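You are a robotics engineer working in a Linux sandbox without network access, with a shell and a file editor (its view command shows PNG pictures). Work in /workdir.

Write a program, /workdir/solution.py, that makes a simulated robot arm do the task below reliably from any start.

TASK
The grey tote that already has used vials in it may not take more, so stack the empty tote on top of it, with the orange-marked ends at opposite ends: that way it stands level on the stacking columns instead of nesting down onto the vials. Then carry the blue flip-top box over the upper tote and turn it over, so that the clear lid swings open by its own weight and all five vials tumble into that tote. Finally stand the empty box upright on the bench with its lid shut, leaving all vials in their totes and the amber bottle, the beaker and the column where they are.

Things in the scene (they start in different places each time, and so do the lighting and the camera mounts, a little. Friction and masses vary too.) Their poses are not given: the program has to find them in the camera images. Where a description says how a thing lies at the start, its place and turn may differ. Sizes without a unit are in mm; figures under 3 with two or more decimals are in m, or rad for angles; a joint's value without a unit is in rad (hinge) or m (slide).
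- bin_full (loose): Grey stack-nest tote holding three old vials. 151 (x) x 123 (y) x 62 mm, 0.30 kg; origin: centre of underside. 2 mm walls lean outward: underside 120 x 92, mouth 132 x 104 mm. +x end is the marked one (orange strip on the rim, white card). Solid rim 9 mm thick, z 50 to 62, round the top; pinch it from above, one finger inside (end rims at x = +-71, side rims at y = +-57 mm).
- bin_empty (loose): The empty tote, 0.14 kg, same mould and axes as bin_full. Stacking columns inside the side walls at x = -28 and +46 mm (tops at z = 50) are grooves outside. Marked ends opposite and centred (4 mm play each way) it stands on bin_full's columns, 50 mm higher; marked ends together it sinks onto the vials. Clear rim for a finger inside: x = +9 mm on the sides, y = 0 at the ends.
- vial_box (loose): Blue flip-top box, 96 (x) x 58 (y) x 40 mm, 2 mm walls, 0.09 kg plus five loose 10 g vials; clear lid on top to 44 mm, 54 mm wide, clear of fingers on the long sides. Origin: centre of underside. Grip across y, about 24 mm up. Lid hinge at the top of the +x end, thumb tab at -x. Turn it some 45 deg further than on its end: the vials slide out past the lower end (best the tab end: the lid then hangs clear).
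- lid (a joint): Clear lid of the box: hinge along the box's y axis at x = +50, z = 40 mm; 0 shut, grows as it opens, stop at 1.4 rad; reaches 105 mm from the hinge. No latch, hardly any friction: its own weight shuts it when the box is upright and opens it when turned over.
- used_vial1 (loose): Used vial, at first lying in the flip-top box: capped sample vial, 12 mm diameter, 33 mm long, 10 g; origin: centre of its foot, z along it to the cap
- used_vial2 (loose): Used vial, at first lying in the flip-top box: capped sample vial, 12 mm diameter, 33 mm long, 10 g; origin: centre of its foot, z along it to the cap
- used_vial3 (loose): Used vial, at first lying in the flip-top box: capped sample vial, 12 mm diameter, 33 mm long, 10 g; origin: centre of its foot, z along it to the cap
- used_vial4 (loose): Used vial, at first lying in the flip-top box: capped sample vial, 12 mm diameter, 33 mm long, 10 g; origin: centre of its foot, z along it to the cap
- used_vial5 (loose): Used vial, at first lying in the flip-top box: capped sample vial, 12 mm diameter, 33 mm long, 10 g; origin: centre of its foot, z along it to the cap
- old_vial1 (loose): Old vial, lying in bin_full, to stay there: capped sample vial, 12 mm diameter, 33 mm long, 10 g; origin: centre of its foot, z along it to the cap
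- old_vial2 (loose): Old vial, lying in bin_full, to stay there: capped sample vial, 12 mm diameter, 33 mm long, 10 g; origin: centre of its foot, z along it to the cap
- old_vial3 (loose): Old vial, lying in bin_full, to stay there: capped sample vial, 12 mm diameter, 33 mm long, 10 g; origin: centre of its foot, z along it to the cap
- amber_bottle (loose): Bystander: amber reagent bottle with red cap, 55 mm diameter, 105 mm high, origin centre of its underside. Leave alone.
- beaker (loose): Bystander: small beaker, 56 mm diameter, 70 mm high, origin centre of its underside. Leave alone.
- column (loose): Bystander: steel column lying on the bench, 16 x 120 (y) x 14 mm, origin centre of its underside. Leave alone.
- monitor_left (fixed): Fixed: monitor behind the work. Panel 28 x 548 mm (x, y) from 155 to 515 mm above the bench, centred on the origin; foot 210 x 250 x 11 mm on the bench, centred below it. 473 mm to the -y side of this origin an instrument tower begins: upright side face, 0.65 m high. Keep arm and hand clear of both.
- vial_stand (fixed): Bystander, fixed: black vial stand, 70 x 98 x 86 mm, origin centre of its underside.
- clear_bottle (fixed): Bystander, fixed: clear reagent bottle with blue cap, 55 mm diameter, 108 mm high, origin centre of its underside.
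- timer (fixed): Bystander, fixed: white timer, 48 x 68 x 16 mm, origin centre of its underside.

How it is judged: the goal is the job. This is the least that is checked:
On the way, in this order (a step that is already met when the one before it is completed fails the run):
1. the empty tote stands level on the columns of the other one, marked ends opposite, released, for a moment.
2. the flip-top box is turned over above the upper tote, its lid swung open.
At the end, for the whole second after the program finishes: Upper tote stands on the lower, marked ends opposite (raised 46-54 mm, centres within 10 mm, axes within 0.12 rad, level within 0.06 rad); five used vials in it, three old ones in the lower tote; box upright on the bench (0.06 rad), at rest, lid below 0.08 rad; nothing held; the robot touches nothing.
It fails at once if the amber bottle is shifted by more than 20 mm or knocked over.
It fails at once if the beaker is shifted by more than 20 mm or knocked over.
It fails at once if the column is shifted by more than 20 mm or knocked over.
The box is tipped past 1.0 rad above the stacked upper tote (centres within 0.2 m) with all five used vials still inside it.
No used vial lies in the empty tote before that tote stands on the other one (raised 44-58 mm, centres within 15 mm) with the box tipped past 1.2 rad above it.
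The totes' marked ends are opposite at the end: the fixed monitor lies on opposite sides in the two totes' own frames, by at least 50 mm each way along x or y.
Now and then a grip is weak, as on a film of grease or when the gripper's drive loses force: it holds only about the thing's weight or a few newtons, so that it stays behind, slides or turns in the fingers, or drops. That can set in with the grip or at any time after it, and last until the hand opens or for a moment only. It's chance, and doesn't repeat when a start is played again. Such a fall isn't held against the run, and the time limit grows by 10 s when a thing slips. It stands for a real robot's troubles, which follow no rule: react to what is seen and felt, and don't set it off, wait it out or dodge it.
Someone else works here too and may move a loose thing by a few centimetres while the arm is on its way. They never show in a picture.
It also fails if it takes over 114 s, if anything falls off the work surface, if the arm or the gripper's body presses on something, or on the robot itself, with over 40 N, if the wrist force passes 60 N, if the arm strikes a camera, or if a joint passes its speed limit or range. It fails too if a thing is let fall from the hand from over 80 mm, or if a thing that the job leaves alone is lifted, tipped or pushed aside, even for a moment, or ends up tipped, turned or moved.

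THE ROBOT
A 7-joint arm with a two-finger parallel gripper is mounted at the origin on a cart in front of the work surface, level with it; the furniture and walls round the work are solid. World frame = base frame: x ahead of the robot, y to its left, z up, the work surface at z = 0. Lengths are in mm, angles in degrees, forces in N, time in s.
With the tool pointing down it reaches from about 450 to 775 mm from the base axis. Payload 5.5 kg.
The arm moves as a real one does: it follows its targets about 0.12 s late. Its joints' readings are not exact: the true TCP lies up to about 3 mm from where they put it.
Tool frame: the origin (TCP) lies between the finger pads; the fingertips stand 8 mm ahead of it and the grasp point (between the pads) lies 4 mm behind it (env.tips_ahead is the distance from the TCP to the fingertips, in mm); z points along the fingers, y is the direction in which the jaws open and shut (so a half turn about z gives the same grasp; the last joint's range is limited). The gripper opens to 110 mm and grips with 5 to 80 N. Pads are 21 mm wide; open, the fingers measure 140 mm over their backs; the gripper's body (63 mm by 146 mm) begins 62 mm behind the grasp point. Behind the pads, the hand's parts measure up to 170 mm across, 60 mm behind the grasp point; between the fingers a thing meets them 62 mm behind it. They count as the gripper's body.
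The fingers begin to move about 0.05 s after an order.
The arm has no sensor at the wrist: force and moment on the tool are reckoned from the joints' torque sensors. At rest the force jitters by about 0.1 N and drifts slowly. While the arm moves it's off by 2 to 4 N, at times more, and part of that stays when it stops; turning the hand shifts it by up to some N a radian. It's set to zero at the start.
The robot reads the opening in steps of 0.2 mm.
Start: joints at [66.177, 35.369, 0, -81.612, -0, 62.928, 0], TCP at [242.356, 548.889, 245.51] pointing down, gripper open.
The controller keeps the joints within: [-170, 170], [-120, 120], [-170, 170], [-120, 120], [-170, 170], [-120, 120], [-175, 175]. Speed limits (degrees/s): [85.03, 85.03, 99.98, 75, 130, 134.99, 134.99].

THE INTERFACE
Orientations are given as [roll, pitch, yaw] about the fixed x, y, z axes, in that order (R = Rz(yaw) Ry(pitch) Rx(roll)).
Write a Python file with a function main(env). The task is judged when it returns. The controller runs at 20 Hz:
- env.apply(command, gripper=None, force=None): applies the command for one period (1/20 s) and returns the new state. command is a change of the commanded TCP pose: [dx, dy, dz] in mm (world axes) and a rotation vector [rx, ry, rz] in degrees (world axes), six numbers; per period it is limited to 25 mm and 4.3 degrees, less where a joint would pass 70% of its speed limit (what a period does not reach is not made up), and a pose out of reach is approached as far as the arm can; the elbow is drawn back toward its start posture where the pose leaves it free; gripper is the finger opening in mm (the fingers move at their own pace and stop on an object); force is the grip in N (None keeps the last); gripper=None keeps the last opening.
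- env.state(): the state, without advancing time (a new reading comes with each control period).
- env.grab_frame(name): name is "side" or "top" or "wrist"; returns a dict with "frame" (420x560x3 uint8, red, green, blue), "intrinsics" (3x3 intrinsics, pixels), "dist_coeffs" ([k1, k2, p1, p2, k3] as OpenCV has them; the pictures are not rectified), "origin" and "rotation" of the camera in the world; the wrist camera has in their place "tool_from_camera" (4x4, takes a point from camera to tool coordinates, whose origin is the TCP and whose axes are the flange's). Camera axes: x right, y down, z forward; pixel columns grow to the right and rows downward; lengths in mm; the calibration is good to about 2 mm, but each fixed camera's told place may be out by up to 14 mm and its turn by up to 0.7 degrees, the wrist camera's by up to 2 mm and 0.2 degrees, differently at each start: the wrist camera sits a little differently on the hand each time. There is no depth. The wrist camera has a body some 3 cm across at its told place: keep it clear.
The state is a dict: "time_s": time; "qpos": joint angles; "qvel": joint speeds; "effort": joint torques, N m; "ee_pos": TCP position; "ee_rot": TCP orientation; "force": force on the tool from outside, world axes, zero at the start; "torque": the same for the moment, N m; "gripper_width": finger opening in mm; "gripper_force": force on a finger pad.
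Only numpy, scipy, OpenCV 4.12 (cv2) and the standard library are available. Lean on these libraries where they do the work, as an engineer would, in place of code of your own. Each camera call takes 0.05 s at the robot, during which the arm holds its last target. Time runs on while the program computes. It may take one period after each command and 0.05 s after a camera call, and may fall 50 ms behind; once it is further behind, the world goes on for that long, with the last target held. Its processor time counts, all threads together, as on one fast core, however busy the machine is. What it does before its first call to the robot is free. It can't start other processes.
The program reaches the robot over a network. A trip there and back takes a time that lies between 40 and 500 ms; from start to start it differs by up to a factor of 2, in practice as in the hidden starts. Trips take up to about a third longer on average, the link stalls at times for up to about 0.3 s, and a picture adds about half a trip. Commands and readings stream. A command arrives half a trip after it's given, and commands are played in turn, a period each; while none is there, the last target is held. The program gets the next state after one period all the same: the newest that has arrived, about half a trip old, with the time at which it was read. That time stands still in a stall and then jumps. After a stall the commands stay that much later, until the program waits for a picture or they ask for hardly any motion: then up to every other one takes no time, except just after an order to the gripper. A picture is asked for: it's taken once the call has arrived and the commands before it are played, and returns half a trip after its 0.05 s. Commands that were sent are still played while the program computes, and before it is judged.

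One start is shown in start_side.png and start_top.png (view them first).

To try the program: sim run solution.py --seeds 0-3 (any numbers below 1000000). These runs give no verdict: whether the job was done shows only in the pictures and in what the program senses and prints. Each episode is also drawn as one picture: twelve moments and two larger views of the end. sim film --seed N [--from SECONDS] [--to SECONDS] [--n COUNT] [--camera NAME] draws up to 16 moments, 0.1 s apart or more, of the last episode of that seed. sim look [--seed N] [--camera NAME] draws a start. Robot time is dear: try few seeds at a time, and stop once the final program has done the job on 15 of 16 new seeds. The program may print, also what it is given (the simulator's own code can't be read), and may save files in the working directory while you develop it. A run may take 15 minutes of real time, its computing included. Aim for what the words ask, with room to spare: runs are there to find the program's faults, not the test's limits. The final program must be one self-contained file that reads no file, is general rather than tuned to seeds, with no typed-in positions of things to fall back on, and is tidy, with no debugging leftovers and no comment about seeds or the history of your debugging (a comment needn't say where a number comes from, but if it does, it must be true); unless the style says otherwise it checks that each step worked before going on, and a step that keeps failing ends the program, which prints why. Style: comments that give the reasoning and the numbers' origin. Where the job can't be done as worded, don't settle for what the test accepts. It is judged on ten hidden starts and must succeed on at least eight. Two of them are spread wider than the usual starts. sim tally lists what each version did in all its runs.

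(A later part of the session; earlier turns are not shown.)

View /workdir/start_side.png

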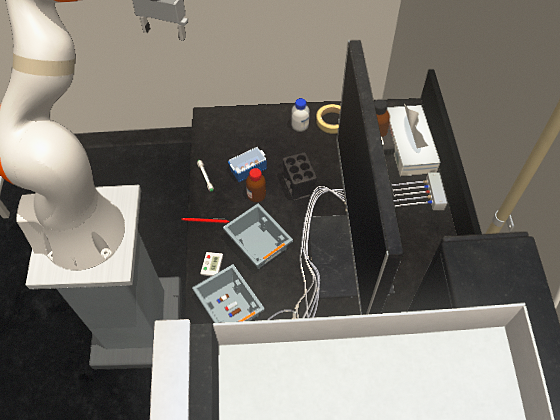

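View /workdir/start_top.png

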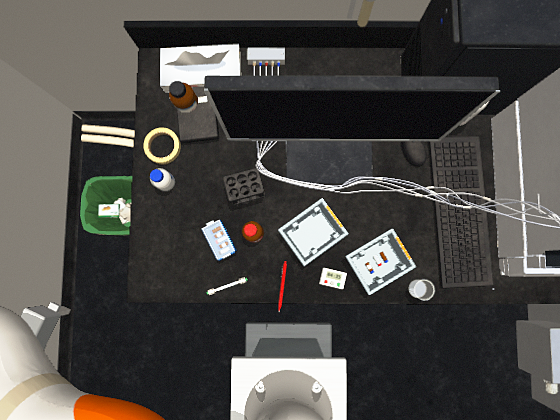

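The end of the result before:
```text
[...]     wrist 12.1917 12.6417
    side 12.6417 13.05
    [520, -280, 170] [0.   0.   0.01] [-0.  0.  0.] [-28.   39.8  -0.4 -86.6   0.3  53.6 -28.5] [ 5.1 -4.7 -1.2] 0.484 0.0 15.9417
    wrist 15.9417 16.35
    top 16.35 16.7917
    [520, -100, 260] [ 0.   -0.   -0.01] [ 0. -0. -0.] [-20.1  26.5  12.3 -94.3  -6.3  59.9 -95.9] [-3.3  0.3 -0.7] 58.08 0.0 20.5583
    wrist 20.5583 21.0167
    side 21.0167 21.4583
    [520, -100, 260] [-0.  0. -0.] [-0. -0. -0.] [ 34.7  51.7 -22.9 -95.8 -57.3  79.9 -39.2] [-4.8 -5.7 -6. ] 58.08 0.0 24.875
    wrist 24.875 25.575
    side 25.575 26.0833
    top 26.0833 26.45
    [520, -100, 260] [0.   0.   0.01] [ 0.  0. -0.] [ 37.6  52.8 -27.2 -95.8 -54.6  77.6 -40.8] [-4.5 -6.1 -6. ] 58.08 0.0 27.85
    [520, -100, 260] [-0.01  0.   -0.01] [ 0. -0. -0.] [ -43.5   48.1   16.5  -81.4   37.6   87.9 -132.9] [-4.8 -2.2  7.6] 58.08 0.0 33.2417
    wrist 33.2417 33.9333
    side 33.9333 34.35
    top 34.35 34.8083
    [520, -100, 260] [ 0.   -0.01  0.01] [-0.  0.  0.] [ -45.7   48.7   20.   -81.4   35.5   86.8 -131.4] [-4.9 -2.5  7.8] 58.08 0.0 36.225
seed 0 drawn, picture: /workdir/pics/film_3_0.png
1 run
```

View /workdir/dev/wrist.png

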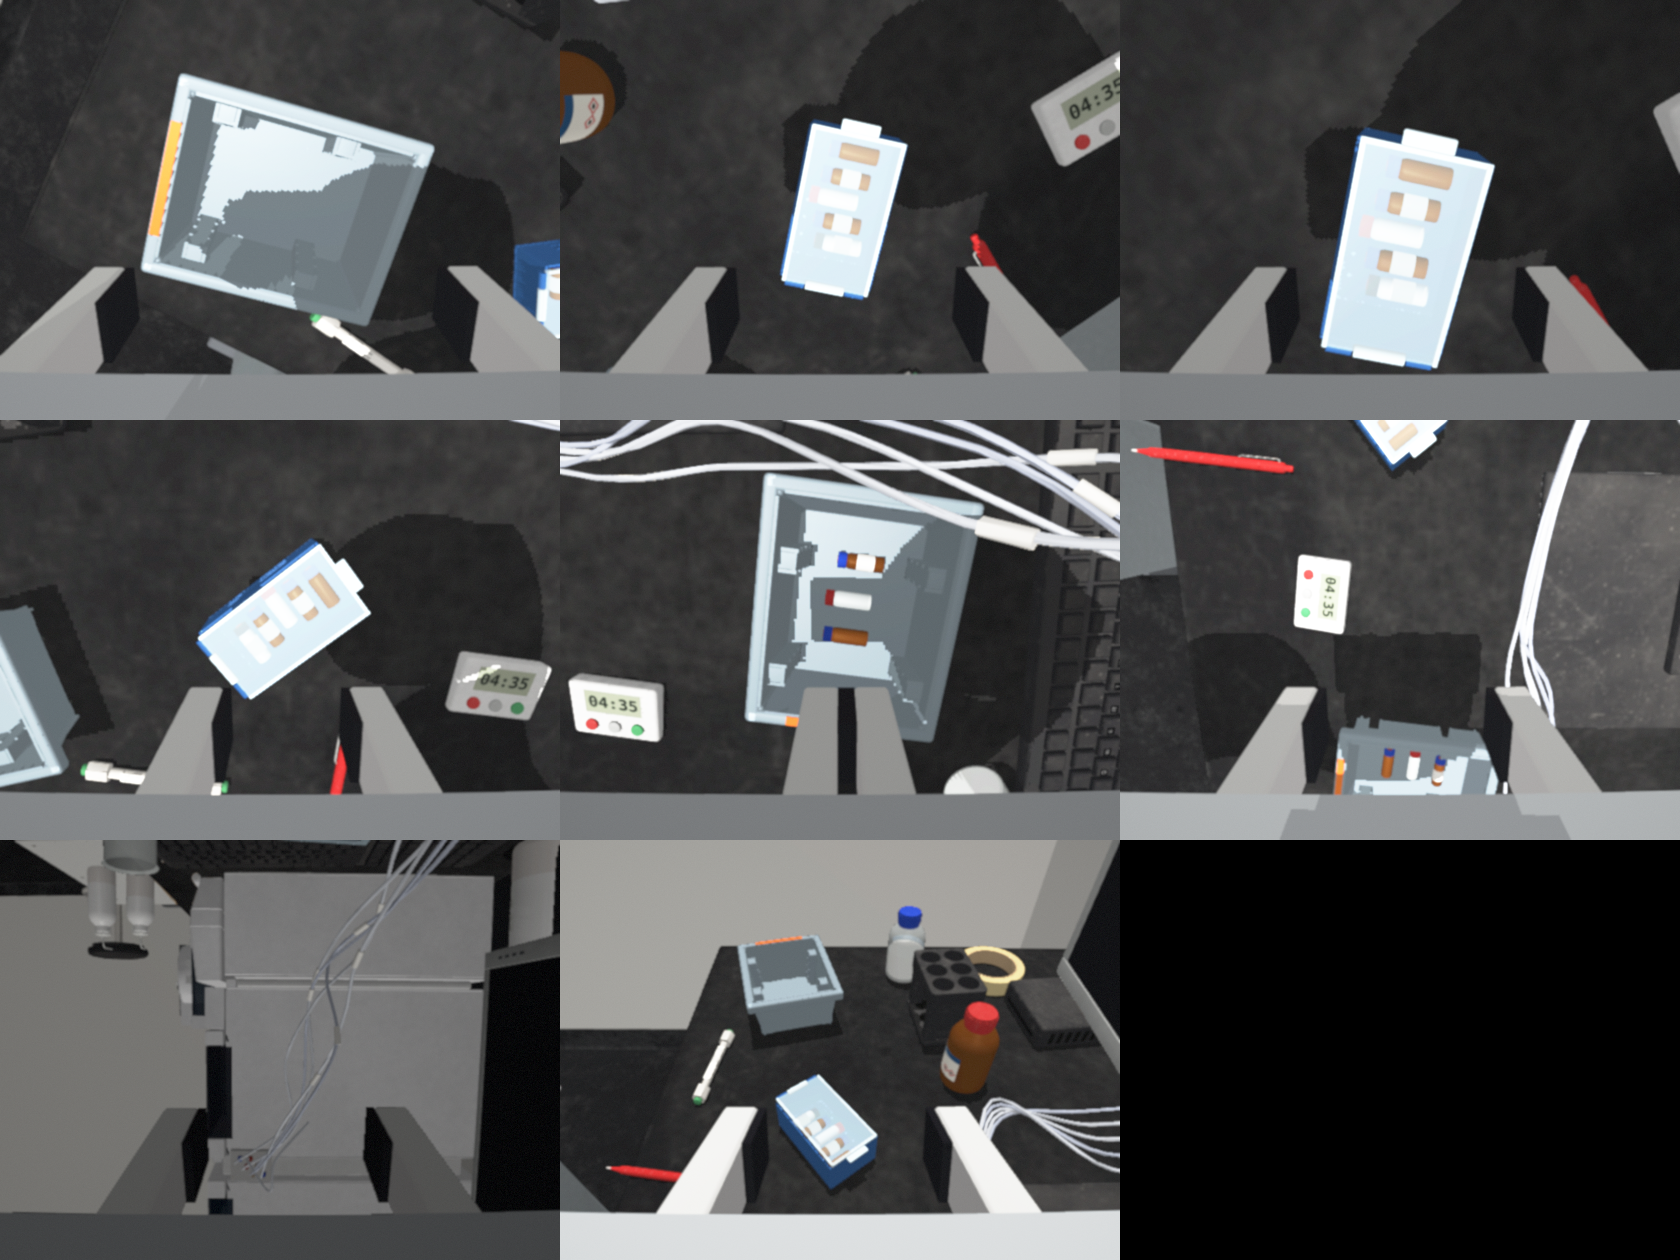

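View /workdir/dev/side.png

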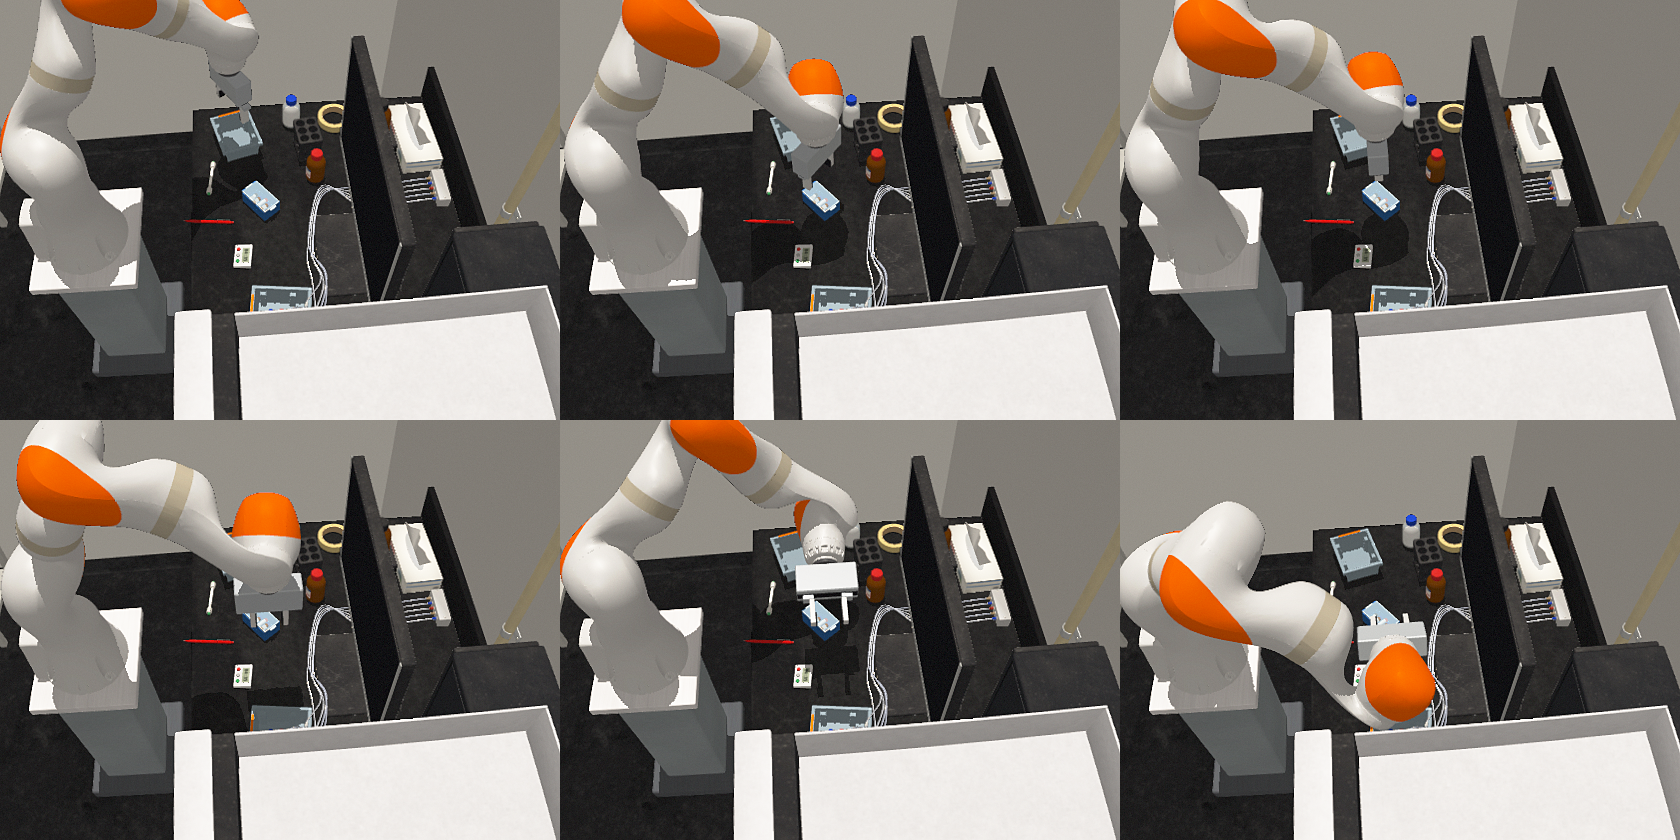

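```bash
cd /workdir; cat > dev/kin.py <<'E'
import pickle,numpy as np,cv2
from scipy.spatial.transform import Rotation as Ro
np.set_printoptions(suppress=True,precision=2,linewidth=200)
log,fr=pickle.load(open('data/survey.pkl','rb'))
AX=np.array([[0,0,1],[0,1,0],[0,0,1],[0,-1,0],[0,0,1],[0,1,0],[0,0,1.]]);L=[360,0,420,0,400,0,275.5]
def fk(q):
    R=np.eye(3);p=np.zeros(3);A=[];O=[]
    for a,l,t in zip(AX,L,q):
        A.append(R@a);O.append(p);R=R@cv2.Rodrigues(a*t)[0];p=p+R[:,2]*l
    A=np.array(A);return p,R,np.vstack([np.cross(A,p-np.array(O)).T/1000,A.T])
for c,s in log[::40]:
    p,R,J=fk(np.radians(s['qpos']));print(p-s['ee_pos'],(Ro.from_matrix(R)*Ro.from_euler('xyz',s['ee_rot'],degrees=True).inv()).as_rotvec(degrees=True),s['force'],s['torque'])
q0=np.radians([66.177, 35.369, 0, -81.612, -0, 62.928, 0])
for k in (0.0,.005,.01,.015,.02,.03,.05,.1):
  for cap in (.002,.003,.004,.01,1):
    q=q0.copy();p,R,J=fk(q);E=[]
    for i,(c,s) in enumerate(log):
        p=p+c[:3];R=cv2.Rodrigues(np.radians(c[3:]))[0]@R
        for it in range(2):
            pp,RR,J=fk(q);Ji=np.linalg.pinv(J)
            q=q+Ji@np.r_[(p-pp)/1000,cv2.Rodrigues(R@RR.T)[0].ravel()]
            if it==0:
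                n=(np.eye(7)-Ji@J)@(q0-q)*k;q+=n*min(1,cap/(abs(n).max()+1e-9))
        if i+7<len(log):E.append(np.degrees(q)-log[i+7][1]['qpos'])
    print(k,cap,np.abs(E).max(0))
for c,s in log[:50]:print(s['time_s'],c[:3],s['ee_pos'],s['force'],s['torque'])
for c,s in log[112:142]:print(s['time_s'],c[:3],s['ee_pos'],s['qpos'][2],s['force'],s['torque'])
print([round(s['gripper_width']) for c,s in log[50:70]],[round(s['gripper_width']) for c,s in log[140:160]])
W=[f['frame'][...,::-1] for n,f,s in fr if n=='wrist']
z=lambda i:cv2.resize(i,(900,900),interpolation=cv2.INTER_CUBIC)
cv2.imwrite('dev/m.png',np.vstack([np.hstack([z(W[0][50:350,135:435]),z(W[2][100:400,140:440])]),np.hstack([z(W[4][40:340,150:450]),z(W[7][55:355,165:465])])]))
E
python3 dev/kin.py
```

View /workdir/dev/m.png

```text
[ 0. -0.  0.] [ 0. -0. -0.] [-0.05 -0.15 -0.02] [-0.01  0.01 -0.01]
[ 0. -0.  0.] [-0. -0. -0.] [ 3.53 -2.43 -1.13] [-0.28 -0.55  0.11]
[ 0. -0.  0.] [-0. -0. -0.] [ 4.91 -3.69  0.66] [-0.68 -0.85  0.27]
[ 0. -0.  0.] [-0. -0. -0.] [ 4.36 -8.39 -0.29] [-1.44 -0.73  0.47]
[ 0. -0.  0.] [-0. -0. -0.] [ 4.94 -8.14 -0.89] [-1.36 -0.88  0.45]
[ 0. -0.  0.] [-0. -0. -0.] [ 6.32 -3.93 -0.58] [-0.73 -1.09  0.36]
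[ 0. -0.  0.] [-0.  0. -0.] [ 5.31 -4.9  -1.21] [-0.79 -0.91  0.31]
[-0. -0.  0.] [-0.  0. -0.] [ 1.3   1.58 -1.47] [ 0.19 -0.16  0.06]
[ 0. -0.  0.] [-0. -0. -0.] [-3.48  0.69 -0.5 ] [ 0.12  0.59 -0.01]
[ 0. -0.  0.] [-0. -0. -0.] [-3.48 -1.96 -5.18] [ 1.62  0.6  -0.58]
[0. 0. 0.] [-0. -0. -0.] [-4.56 -6.25 -5.88] [ 2.34  0.35 -1.07]
[0. 0. 0.] [-0. -0. -0.] [-3.46 -4.91 -6.58] [ 2.3   0.42 -0.81]
[ 0. -0.  0.] [-0. -0. -0.] [-2.77  0.12  0.03] [-0.07  0.46  0.  ]
[ 0. -0.  0.] [-0.  0. -0.] [-5.07 -2.26  7.69] [-0.43  0.15  0.64]
0.0 0.002 [17.36  5.32 22.59  2.38 19.86  4.97 16.68]
0.0 0.003 [17.36  5.32 22.59  2.38 19.86  4.97 16.68]
0.0 0.004 [17.36  5.32 22.59  2.38 19.86  4.97 16.68]
0.0 0.01 [17.36  5.32 22.59  2.38 19.86  4.97 16.68]
0.0 1 [17.36  5.32 22.59  2.38 19.86  4.97 16.68]
0.005 0.002 [17.67  6.19 23.    2.38 20.14  6.47 16.9 ]
0.005 0.003 [17.67  6.19 23.    2.38 20.14  6.47 16.9 ]
0.005 0.004 [17.67  6.19 23.    2.38 20.14  6.47 16.9 ]
0.005 0.01 [17.67  6.19 23.    2.38 20.14  6.47 16.9 ]
0.005 1 [17.67  6.19 23.    2.38 20.14  6.47 16.9 ]
0.01 0.002 [17.86  6.79 23.25  2.38 20.31  6.92 17.04]
0.01 0.003 [17.86  6.79 23.25  2.38 20.31  6.92 17.04]
0.01 0.004 [17.86  6.79 23.25  2.38 20.31  6.92 17.04]
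0.01 0.01 [17.86  6.79 23.25  2.38 20.31  6.92 17.04]
0.01 1 [17.86  6.79 23.25  2.38 20.31  6.92 17.04]
0.015 0.002 [17.98  7.18 23.41  2.38 20.42  7.06 17.13]
0.015 0.003 [17.98  7.18 23.41  2.38 20.42  7.06 17.13]
0.015 0.004 [17.98  7.18 23.41  2.38 20.42  7.06 17.13]
0.015 0.01 [17.98  7.18 23.41  2.38 20.42  7.06 17.13]
0.015 1 [17.98  7.18 23.41  2.38 20.42  7.06 17.13]
0.02 0.002 [18.06  7.43 23.51  2.38 20.5   7.09 17.18]
0.02 0.003 [18.06  7.43 23.51  2.38 20.5   7.09 17.18]
0.02 0.004 [18.06  7.43 23.51  2.38 20.5   7.09 17.18]
0.02 0.01 [18.06  7.43 23.51  2.38 20.5   7.09 17.18]
0.02 1 [18.06  7.43 23.51  2.38 20.5   7.09 17.18]
0.03 0.002 [18.15  7.66 23.64  2.38 20.58  7.1  17.24]
0.03 0.003 [18.15  7.7  23.64  2.38 20.58  7.1  17.24]
0.03 0.004 [18.15  7.7  23.64  2.38 20.58  7.1  17.24]
0.03 0.01 [18.15  7.7  23.64  2.38 20.58  7.1  17.24]
0.03 1 [18.15  7.7  23.64  2.38 20.58  7.1  17.24]
0.05 0.002 [18.26  7.8  23.78  2.38 20.64  7.07 17.28]
0.05 0.003 [18.26  7.85 23.78  2.38 20.64  7.07 17.28]
0.05 0.004 [18.29  7.85 23.78  2.38 20.64  7.07 17.28]
0.05 0.01 [18.29  7.85 23.78  2.38 20.64  7.07 17.28]
0.05 1 [18.29  7.85 23.78  2.38 20.64  7.07 17.28]
0.1 0.002 [18.4   7.9  23.97  2.38 20.66  7.01 17.29]
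0.1 0.003 [18.41  7.91 23.97  2.38 20.66  6.98 17.29]
0.1 0.004 [18.43  7.91 23.97  2.38 20.66  6.98 17.29]
0.1 0.01 [18.43  7.91 23.97  2.38 20.66  6.98 17.29]
0.1 1 [18.43  7.91 23.97  2.38 20.66  6.98 17.29]
0.3167 [ 0.38 -0.48 -0.15] [242.36 548.89 245.51] [-0.05 -0.15 -0.02] [-0.01  0.01 -0.01]
0.3667 [ 1.12 -1.41 -0.43] [242.36 548.89 245.51] [-0.04 -0.24 -0.19] [-0.01  0.01 -0.01]
0.4167 [ 1.82 -2.3  -0.7 ] [242.36 548.89 245.51] [-0.14 -0.08 -0.07] [-0.02  0.01 -0.02]
0.4667 [ 2.48 -3.13 -0.95] [242.36 548.89 245.51] [-0.13 -0.05  0.04] [-0.02  0.01 -0.  ]
0.525 [ 3.1  -3.91 -1.19] [242.35 548.89 245.51] [-0.03 -0.12 -0.16] [-0.    0.02  0.01]
0.5917 [ 3.68 -4.64 -1.41] [242.43 548.85 245.5 ] [-0.16  0.39 -0.36] [ 0.02  0.01 -0.01]
0.6333 [ 4.22 -5.32 -1.61] [242.57 548.63 245.42] [-0.26  0.34  0.07] [-0.01 -0.   -0.  ]
0.675 [ 4.72 -5.95 -1.8 ] [243.02 548.03 245.23] [-0.87  0.87 -0.  ] [ 0.08  0.09 -0.  ]
0.7167 [ 5.18 -6.52 -1.98] [243.89 546.92 244.89] [-0.91  1.76 -0.77] [0.23 0.13 0.02]
0.7917 [ 5.6  -7.05 -2.14] [246.59 543.53 243.85] [-1.23  2.59  0.13] [0.34 0.15 0.05]
0.8417 [ 5.98 -7.53 -2.29] [249.07 540.44 242.92] [-1.02  1.26  0.42] [0.14 0.12 0.01]
0.8667 [ 6.32 -7.96 -2.41] [250.46 538.71 242.4 ] [-0.82  0.8   0.24] [ 0.05  0.08 -0.01]
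0.9167 [ 6.62 -8.34 -2.53] [253.71 534.63 241.15] [-0.71  1.09 -0.46] [0.12 0.09 0.02]
0.95 [ 6.88 -8.66 -2.63] [256.24 531.46 240.18] [-0.96  0.64  0.08] [0.08 0.1  0.  ]
1.0 [ 7.1  -8.94 -2.71] [260.53 526.1  238.56] [-0.63  1.65 -0.69] [0.24 0.09 0.04]
1.1 [ 7.28 -9.17 -2.78] [270.58 513.52 234.73] [-0.54  1.03 -0.65] [0.16 0.06 0.02]
1.1417 [ 7.42 -9.34 -2.83] [275.28 507.63 232.95] [-0.3  1.1 -0.9] [0.16 0.06 0.03]
1.1917 [ 7.52 -9.47 -2.87] [281.26 500.13 230.67] [-0.    1.75 -0.44] [ 0.29 -0.03  0.05]
1.2417 [ 7.58 -9.55 -2.9 ] [287.58 492.21 228.26] [-0.62  0.77 -0.21] [ 0.09  0.08 -0.01]
1.275 [ 7.6  -9.57 -2.9 ] [291.97 486.71 226.6 ] [-0.06  0.46  1.13] [ 0.01 -0.04  0.03]
1.325 [ 7.58 -9.55 -2.9 ] [298.76 478.19 224.01] [-0.17  0.48  0.18] [ 0.06 -0.01  0.01]
1.3583 [ 7.52 -9.47 -2.87] [303.41 472.34 222.23] [-0.13  0.87 -0.39] [0.14 0.01 0.02]
1.4083 [ 7.42 -9.34 -2.83] [310.58 463.34 219.5 ] [ 0.84  1.78 -0.62] [ 0.3  -0.09  0.07]
1.4833 [ 7.28 -9.17 -2.78] [321.6  449.49 215.3 ] [ 0.22 -0.07 -1.09] [ 0.03 -0.04  0.01]
1.5083 [ 7.1  -8.94 -2.71] [325.33 444.79 213.87] [ 1.4   0.52 -0.53] [ 0.09 -0.2   0.06]
1.5583 [ 6.88 -8.66 -2.63] [332.85 435.34 211.  ] [ 0.3   0.41 -0.81] [ 0.11 -0.05  0.02]
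1.6417 [ 6.62 -8.34 -2.53] [345.46 419.46 206.18] [ 3.15 -0.3  -0.21] [-0.02 -0.52  0.12]
1.6667 [ 6.32 -7.96 -2.41] [349.25 414.69 204.74] [ 0.8   1.57 -1.34] [ 0.33 -0.08  0.06]
1.7083 [ 5.98 -7.53 -2.29] [355.53 406.8  202.35] [ 1.36 -0.63 -0.56] [-0.08 -0.2   0.04]
1.7583 [ 5.6  -7.05 -2.14] [362.97 397.41 199.5 ] [ 2.07  0.27 -1.91] [ 0.19 -0.28  0.09]
1.8083 [ 5.18 -6.52 -1.98] [370.31 388.15 196.7 ] [ 2.49 -1.21 -0.36] [-0.21 -0.41  0.09]
1.8833 [ 4.72 -5.95 -1.8 ] [381.   374.65 192.61] [ 2.41 -0.64 -1.31] [-0.01 -0.35  0.09]
1.9417 [ 4.22 -5.32 -1.61] [388.65 364.93 189.68] [ 5.44 -3.36 -1.57] [-0.19 -0.6   0.09]
2.0 [ 3.68 -4.64 -1.41] [394.35 357.7  187.51] [ 1.15  0.72 -1.49] [ 0.14 -0.24  0.09]
2.05 [ 3.1  -3.91 -1.19] [399.55 351.22 185.52] [ 2.64 -0.45 -0.86] [-0.07 -0.49  0.11]
2.0583 [ 2.48 -3.13 -0.95] [400.46 350.06 185.16] [ 1.74 -0.78 -1.24] [-0.12 -0.31  0.06]
2.1083 [ 1.82 -2.3  -0.7 ] [406.05 342.98 183.  ] [ 2.59 -0.4  -1.81] [ 0.03 -0.42  0.12]
2.1833 [ 1.12 -1.41 -0.43] [414.23 332.66 179.89] [ 3.11 -1.11 -0.24] [-0.16 -0.52  0.11]
2.2417 [ 0.38 -0.48 -0.15] [420.03 325.31 177.67] [ 2.6  -1.33 -0.49] [-0.15 -0.39  0.08]
2.2917 [0. 0. 0.] [424.51 319.63 175.95] [ 2.32 -0.65 -0.68] [-0.06 -0.37  0.08]
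2.325 [0. 0. 0.] [427.22 316.19 174.91] [ 3.53 -2.43 -1.13] [-0.28 -0.55  0.11]
2.375 [0. 0. 0.] [430.84 311.6  173.52] [ 2.55 -2.3  -1.74] [-0.23 -0.37  0.08]
2.4417 [0. 0. 0.] [434.75 306.63 172.02] [ 3.51 -1.66 -0.74] [-0.19 -0.55  0.13]
2.4583 [0. 0. 0.] [435.56 305.61 171.71] [ 3.82 -1.78 -0.8 ] [-0.19 -0.56  0.13]
2.5083 [0. 0. 0.] [437.51 303.11 170.94] [ 3.9  -2.97 -1.64] [-0.35 -0.61  0.13]
2.5917 [0. 0. 0.] [439.35 300.77 170.25] [ 4.35 -1.83 -0.79] [-0.22 -0.69  0.17]
2.6167 [0. 0. 0.] [439.59 300.47 170.15] [ 4.38 -1.71 -0.6 ] [-0.22 -0.71  0.17]
2.6583 [0. 0. 0.] [439.82 300.2  170.07] [ 4.17 -1.67 -0.54] [-0.24 -0.7   0.17]
2.725 [0. 0. 0.] [439.94 300.05 170.01] [ 3.78 -1.59 -1.02] [-0.24 -0.66  0.15]
2.775 [0. 0. 0.] [439.98 300.01 170.01] [ 3.83 -1.69 -0.97] [-0.21 -0.65  0.16]
6.8167 [0. 0. 0.] [500.    65.01 150.01] -14.369135845612007 [ 4.02 -8.71 -0.6 ] [-1.48 -0.68  0.46]
6.8667 [0. 0. 0.] [500.  65. 150.] -14.14024338265923 [ 3.85 -8.69 -0.59] [-1.47 -0.69  0.45]
6.9167 [0. 0. 0.] [500.  65. 150.] -13.914143818893555 [ 3.84 -8.79 -0.5 ] [-1.47 -0.69  0.45]
6.9667 [0. 0. 0.] [500.  65. 150.] -13.686838961691626 [ 3.71 -8.82 -0.44] [-1.48 -0.69  0.47]
7.0083 [0. 0. 0.] [500.  65. 150.] -13.499457149539976 [ 3.93 -8.85 -0.36] [-1.47 -0.69  0.45]
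8.3 [ 0.    0.   -1.38] [500.  65. 150.] -11.879935325744231 [ 4.44 -8.48 -0.66] [-1.44 -0.76  0.46]
8.35 [ 0.    0.   -3.81] [500.  65. 150.] -11.879876338362251 [ 4.21 -8.59 -0.32] [-1.44 -0.75  0.46]
8.4 [ 0.    0.   -5.75] [500.    65.   150.01] -11.880102266069214 [ 4.27 -8.66 -0.57] [-1.43 -0.75  0.47]
8.45 [ 0.    0.   -7.21] [500.    64.99 150.01] -11.880022221860969 [ 4.36 -8.39 -0.29] [-1.44 -0.73  0.47]
8.5 [ 0.    0.   -8.18] [500.    64.99 150.  ] -11.880147198775653 [ 4.47 -8.43 -0.55] [-1.44 -0.76  0.45]
8.5417 [ 0.    0.   -8.67] [500.02  65.04 149.93] -11.861004564078385 [ 4.34 -8.26  0.14] [-1.42 -0.74  0.46]
8.5917 [ 0.    0.   -8.67] [500.07  65.04 149.23] -11.76100332345591 [ 4.2  -8.84  0.67] [-1.49 -0.74  0.48]
8.6417 [ 0.    0.   -8.18] [500.12  65.02 147.26] -11.585619753961701 [ 3.89 -9.28  1.7 ] [-1.58 -0.68  0.48]
8.7 [ 0.    0.   -7.21] [500.12  65.02 143.42] -11.330321838586446 [ 3.8  -9.5  -0.02] [-1.63 -0.64  0.52]
8.75 [ 0.    0.   -5.75] [500.12  65.01 139.42] -11.106581453945363 [ 5.01 -9.19  1.09] [-1.54 -0.9   0.51]
8.8 [ 0.    0.   -3.81] [500.21  65.03 133.76] -10.825442039704674 [ 4.98 -9.66  1.12] [-1.63 -0.85  0.52]
8.8417 [ 0.    0.   -1.38] [500.23  65.02 127.91] -10.554218877181437 [ 4.46 -9.52  1.35] [-1.62 -0.73  0.5 ]
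8.8917 [0. 0. 0.] [500.22  65.02 119.99] -10.206304939388072 [ 4.12 -9.35  0.19] [-1.59 -0.72  0.5 ]
8.9 [0. 0. 0.] [500.21  65.02 118.62] -10.146808373851469 [  4.29 -10.56  -0.41] [-1.79 -0.77  0.54]
8.9417 [0. 0. 0.] [500.18  65.02 111.69] -9.853043661687048 [  3.08 -10.45   0.15] [-1.79 -0.5   0.5 ]
9.0083 [0. 0. 0.] [500.1   65.01 100.94] -9.401047860295884 [  3.21 -10.81  -0.81] [-1.85 -0.54  0.52]
9.0583 [0. 0. 0.] [500.02  64.99  93.76] -9.090857415362365 [  3.1  -10.12  -1.64] [-1.74 -0.56  0.5 ]
9.1333 [0. 0. 0.] [499.9   64.97  85.64] -8.702244085054929 [ 4.1  -9.55 -1.79] [-1.64 -0.71  0.51]
9.1833 [0. 0. 0.] [499.85  64.97  82.53] -8.49614740995778 [ 4.6  -9.79 -0.73] [-1.7  -0.78  0.53]
9.2417 [0. 0. 0.] [499.85  64.97  80.86] -8.2983995381739 [  4.16 -10.     0.13] [-1.73 -0.68  0.51]
9.2917 [0. 0. 0.] [499.9   64.97  80.32] -8.1507294707496 [  4.77 -10.12   0.78] [-1.76 -0.75  0.53]
9.3417 [0. 0. 0.] [499.95  64.99  80.13] -8.010211001577018 [ 4.85 -9.79  1.  ] [-1.72 -0.77  0.54]
9.3917 [0. 0. 0.] [499.97  65.    80.05] -7.879200100132752 [ 4.63 -9.59  0.97] [-1.68 -0.78  0.53]
9.4417 [0. 0. 0.] [499.99  64.99  80.02] -7.759834188659315 [ 4.48 -9.81  1.13] [-1.71 -0.73  0.52]
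9.45 [0. 0. 0.] [499.99  65.    80.02] -7.73993266441128 [ 4.63 -9.87  0.79] [-1.7  -0.75  0.53]
[111, 111, 111, 111, 111, 111, 111, 111, 111, 111, 109, 99, 85, 82, 81, 81, 80, 80, 80, 80] [80, 80, 80, 80, 80, 80, 80, 80, 80, 80, 75, 60, 48, 45, 42, 40, 40, 40, 40, 40]
```

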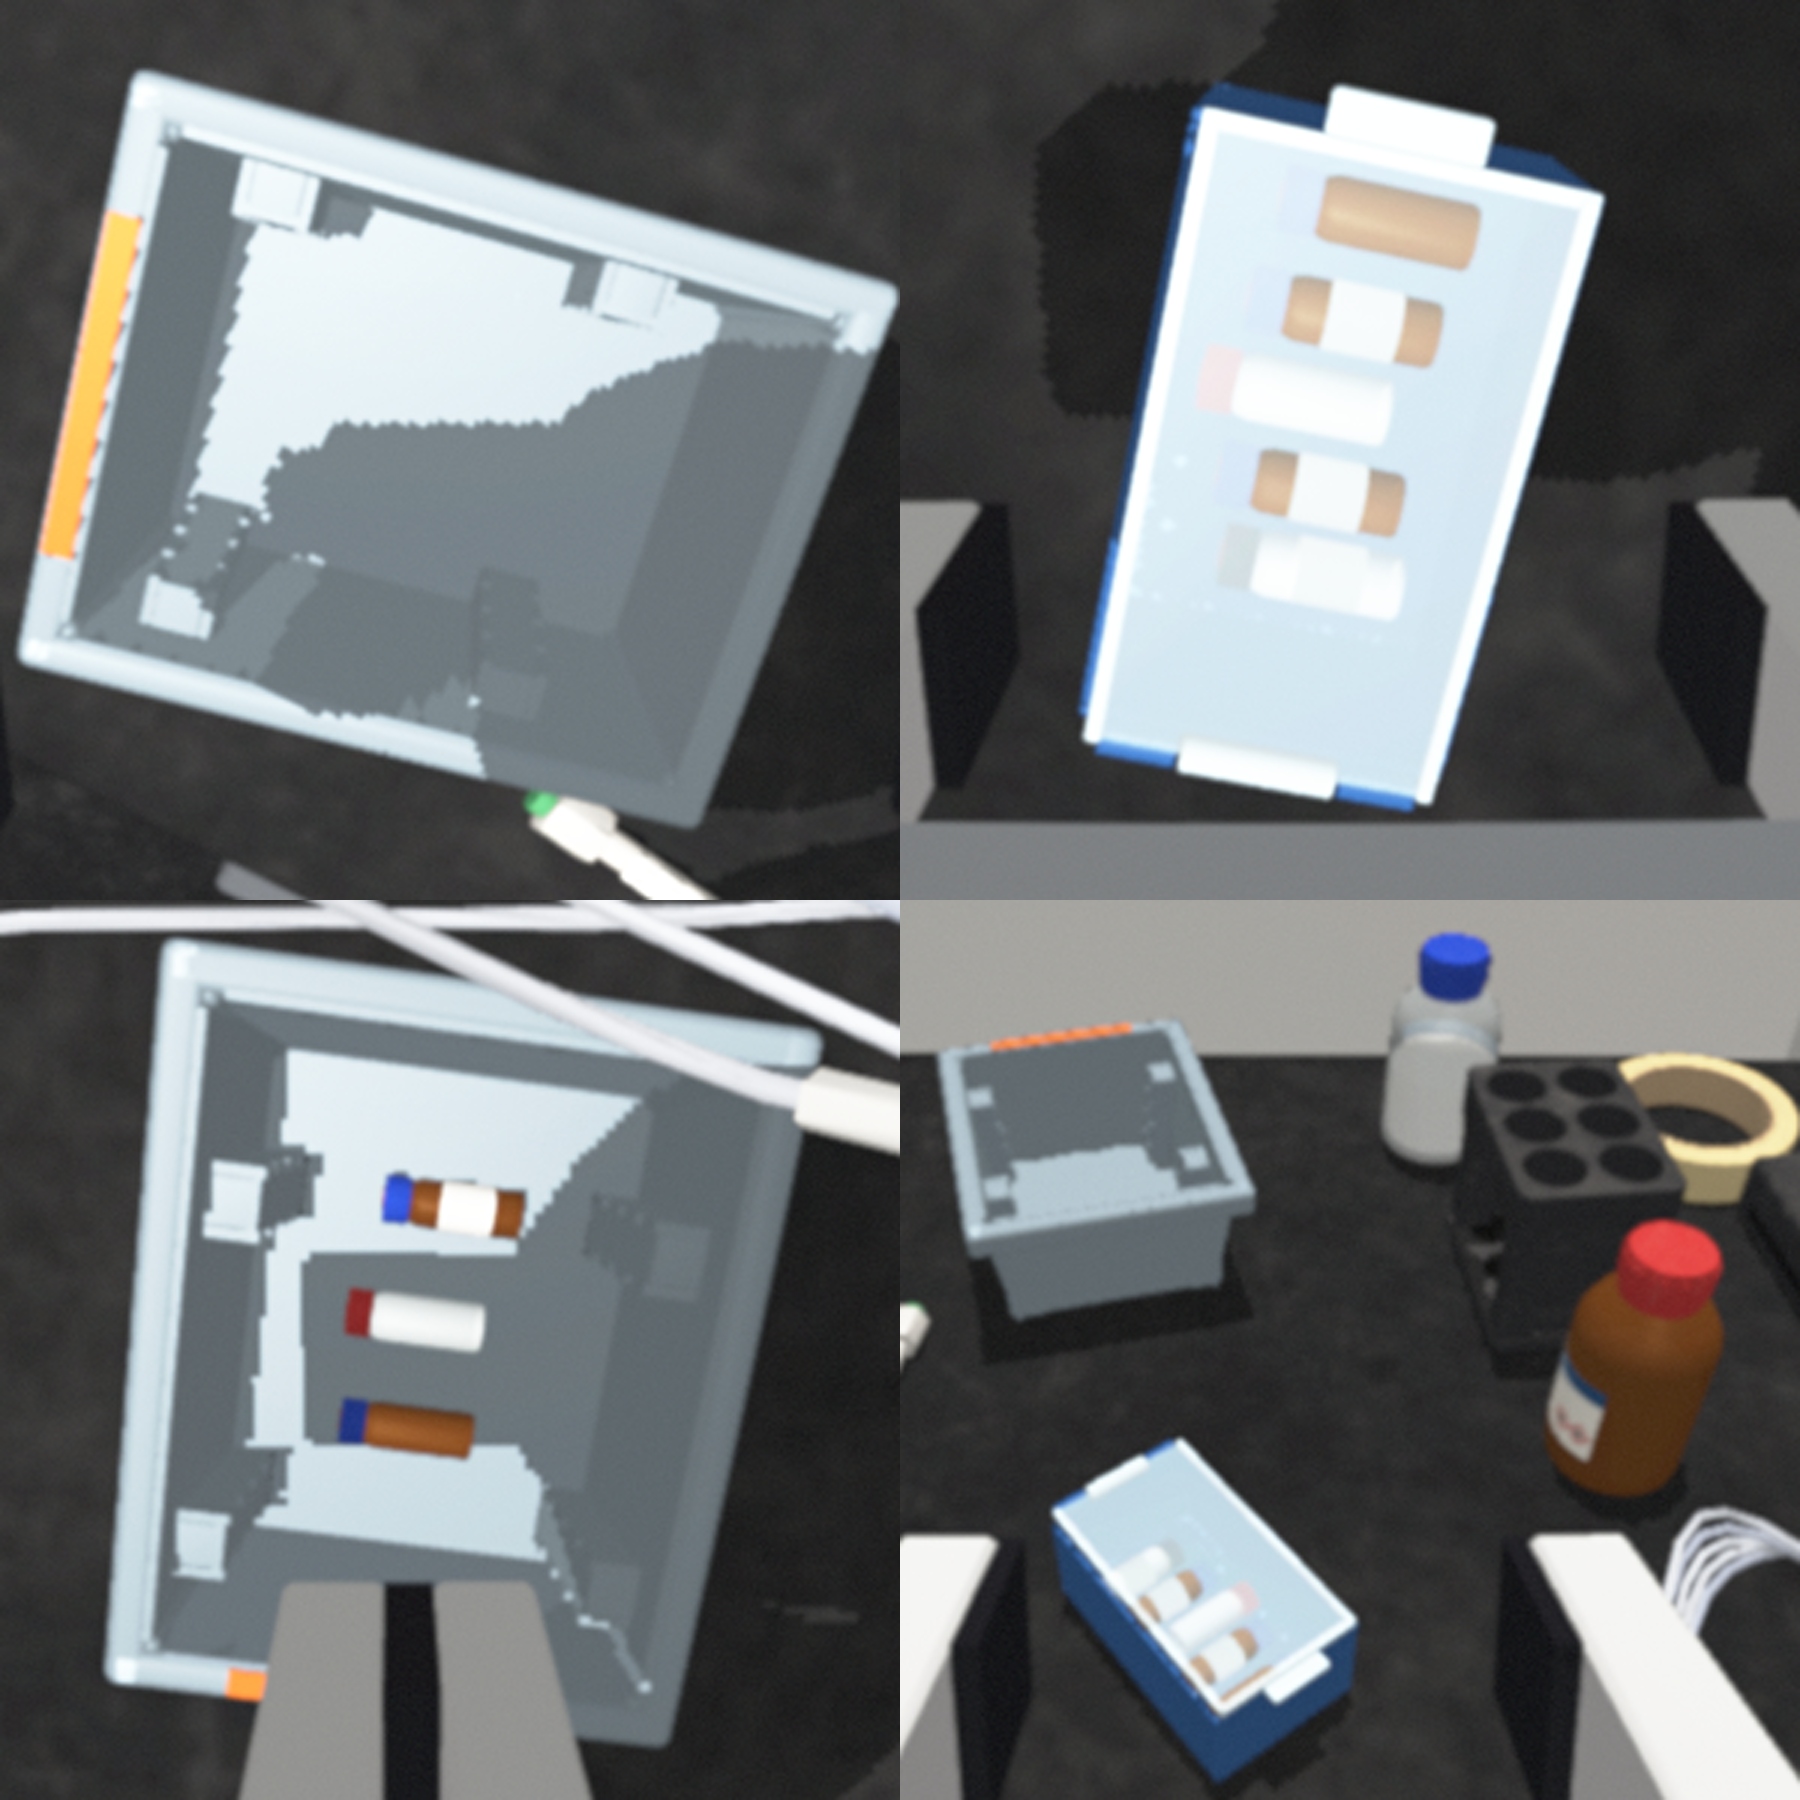

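```bash
cd /workdir; cat > dev/kin2.py <<'E'
exec(open('dev/kin.py').read().split('for c,s in log[::40]')[0])
from scipy.optimize import least_squares
q0=np.radians([66.177, 35.369, 0, -81.612, -0, 62.928, 0])
def sim(x):
    k=x[:7];w=np.r_[np.exp(x[7:13]),1]
    q=q0.copy();p,R,J=fk(q);E=[]
    for i,(c,s) in enumerate(log):
        p=p+c[:3];R=cv2.Rodrigues(np.radians(c[3:]))[0]@R
        pp,RR,J=fk(q);Ji=w[:,None]*np.linalg.pinv(J*w)
        q=q+Ji@np.r_[(p-pp)/1000,cv2.Rodrigues(R@RR.T)[0].ravel()]+(np.eye(7)-Ji@J)@((q0-q)*k)
        if i+7<len(log) and not np.any([l[0] for l in log[i-3:i+8]]) :E.append(np.degrees(q)-log[i+7][1]['qpos'])
    return np.array(E)
r=least_squares(lambda x:sim(np.r_[x,np.zeros(6)])[:,2],np.r_[0,.02,.02,.02,.02,.02,0],max_nfev=15,x_scale=.01);print(r.x*100,abs(r.fun).max())
r=least_squares(lambda x:sim(x)[:,2],np.r_[r.x,np.zeros(6)],max_nfev=15,x_scale=[.01]*7+[.3]*6);print(r.x[:7]*100,np.exp(r.x[7:]),abs(r.fun).max())
for c,s in log[::8]:print(round(s['time_s'],1),s['qpos'],np.any(c))
E
python3 dev/kin2.py
```

```text
[-0.01 -1.05  2.75 46.84  2.64  1.35  0.04] 0.38689498689286594
[-0.01  0.44  2.7  46.84  3.13  1.5   0.01] [0.99 0.6  0.97 0.98 1.06 0.71] 0.15758859911676026
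0.3 [ 66.18  35.37  -0.   -81.61  -0.    62.93   0.  ] True
0.7 [ 66.02  35.26  -0.08 -81.89   0.06  62.75   0.04] True
1.1 [ 62.71  33.5   -1.7  -86.82   1.1   59.62   0.56] True
1.5 [ 56.86  31.92  -4.2  -92.77   2.71  55.35   0.72] True
1.9 [ 48.39  32.06  -6.97 -97.04   4.74  51.16   0.06] True
2.3 [ 42.54  33.27  -8.1  -97.82   5.85  49.31  -0.42] False
2.7 [ 39.97  33.8   -7.63 -97.78   5.63  48.8   -0.11] False
4.0 [ 38.73  33.72  -5.97 -97.78   4.41  48.73   0.84] True
4.4 [ 38.42  33.64  -5.9  -97.95   4.36  48.63   1.38] True
4.8 [ 36.25  32.93  -7.46 -99.87   5.49  47.56   6.51] True
5.2 [  32.99   32.31  -10.18 -102.09    7.51   46.26   13.87] True
5.6 [  28.51   32.28  -13.32 -103.64    9.98   45.22   22.73] True
6.0 [  23.94   32.91  -15.56 -103.88   11.93   44.8    30.73] True
6.4 [  20.17   33.52  -15.97 -103.48   12.47   44.71   36.54] False
6.8 [  18.45   33.43  -14.37 -103.4    11.24   44.56   38.32] False
8.4 [  16.55   33.18  -11.88 -103.4     9.27   44.36   39.9 ] True
8.8 [  15.52   35.39  -10.55 -103.81    9.19   41.6    39.98] True
9.2 [  13.78   40.43   -8.3  -104.16    9.14   36.09   40.04] False
9.7 [  13.     40.46   -7.28 -104.15    8.06   35.89   40.9 ] False
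10.5 [  12.23   40.27   -6.27 -104.16    6.91   35.95   41.33] True
10.9 [  10.13   37.7    -3.54 -104.09    3.51   38.32   34.33] True
11.3 [   6.88   33.66    0.68 -103.6    -0.53   42.75   21.02] True
11.7 [   4.69   30.86    3.51 -102.91   -2.49   46.28   10.06] False
12.1 [   4.91   30.73    3.23 -102.87   -2.27   46.46    9.26] False
13.3 [   5.3    30.72    2.72 -102.87   -1.91   46.45    8.96] True
13.7 [   3.16   30.6     2.25 -103.06   -1.58   46.37    6.17] True
14.2 [  -5.4    31.06    1.19 -102.23   -0.85   46.71   -3.8 ] True
14.6 [-14.59  33.13   0.32 -98.59  -0.23  48.28 -14.17] True
15.0 [-22.91  36.64  -0.26 -92.31   0.2   51.05 -23.23] True
15.4 [-27.58  39.48  -0.46 -87.15   0.36  53.36 -28.14] False
15.8 [-28.03  39.76  -0.4  -86.64   0.32  53.6  -28.53] False
17.0 [-28.07  39.76  -0.33 -86.64   0.27  53.6  -28.49] True
17.4 [-28.07  39.34   0.24 -87.    -0.19  53.66 -30.07] True
17.8 [-27.92  37.68   2.36 -88.39  -1.78  53.96 -36.55] True
18.2 [-27.56  35.46   5.21 -90.12  -3.7   54.59 -45.96] True
18.6 [-26.83  32.71   8.8  -91.98  -5.73  55.74 -58.89] True
19.0 [-25.77  30.3   11.9  -93.28  -7.11  57.15 -71.76] True
19.4 [-24.36  28.36  14.11 -94.    -7.79  58.6  -83.46] True
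19.8 [-22.75  27.09  14.85 -94.26  -7.77  59.66 -91.92] False
20.2 [-21.26  26.58  13.81 -94.3   -7.09  59.97 -95.24] False
21.5 [-18.79  26.34  10.52 -94.3   -5.38  59.85 -96.64] True
21.9 [-18.34  26.28  10.11 -94.35  -5.53  59.78 -96.46] True
22.1 [-15.04  25.89   8.07 -94.9   -8.49  59.21 -93.44] True
22.7 [ -5.82  25.69   3.2  -96.37 -18.81  58.68 -82.97] True
23.1 [  6.97  28.09  -3.29 -97.79 -33.66  61.29 -67.57] True
23.5 [ 18.66  33.98  -9.66 -98.17 -46.3   67.45 -53.81] True
23.9 [ 27.64  42.54 -15.75 -97.35 -54.41  74.82 -44.12] True
24.3 [ 32.2   48.95 -19.9  -96.27 -57.41  79.22 -39.92] False
24.7 [ 34.26  51.52 -22.32 -95.8  -57.61  80.18 -39.04] False
26.6 [ 36.05  52.15 -24.89 -95.8  -56.08  78.85 -39.92] True
26.9 [ 36.33  52.26 -25.29 -95.8  -55.84  78.65 -40.07] True
27.4 [ 37.01  52.52 -26.28 -95.8  -55.23  78.13 -40.43] False
27.9 [ 37.65  52.77 -27.21 -95.8  -54.64  77.64 -40.78] False
28.2 [ 38.21  53.01 -28.03 -95.8  -54.12  77.21 -41.1 ] True
28.4 [ 38.39  53.   -28.31 -95.82 -53.87  76.97 -41.28] True
29.0 [ 37.23  48.8  -27.7  -96.67 -51.19  73.43 -44.45] True
29.4 [ 34.03  42.61 -25.7  -97.61 -46.97  68.84 -49.72] True
29.9 [ 27.32  34.98 -21.96 -98.19 -39.04  63.16 -59.17] True
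30.1 [ 19.99  30.22 -18.17 -98.   -30.34  59.59 -68.91] True
30.6 [  3.47  25.91 -10.12 -96.16 -10.05  57.53 -90.24] True
31.0 [  -9.64   26.56   -4.05  -93.69    5.98   60.86 -106.22] True
31.4 [ -22.6    30.75    1.94  -90.14   20.68   68.56 -120.07] True
31.8 [ -30.94   35.95    6.31  -87.04   29.07   75.89 -127.25] True
32.2 [ -37.54   42.     10.63  -84.02   34.87   82.85 -131.49] True
32.6 [ -41.4    46.38   13.91  -82.08   37.6    87.01 -133.03] False
33.0 [ -43.09   48.02   15.86  -81.44   37.94   88.09 -133.08] False
35.0 [ -44.45   48.34   18.03  -81.43   36.7    87.45 -132.21] True
35.3 [ -44.69   48.41   18.43  -81.43   36.46   87.33 -132.05] True
35.8 [ -45.2    48.53   19.24  -81.43   35.98   87.09 -131.71] False
36.2 [ -45.64   48.65   19.96  -81.43   35.55   86.87 -131.41] False
```

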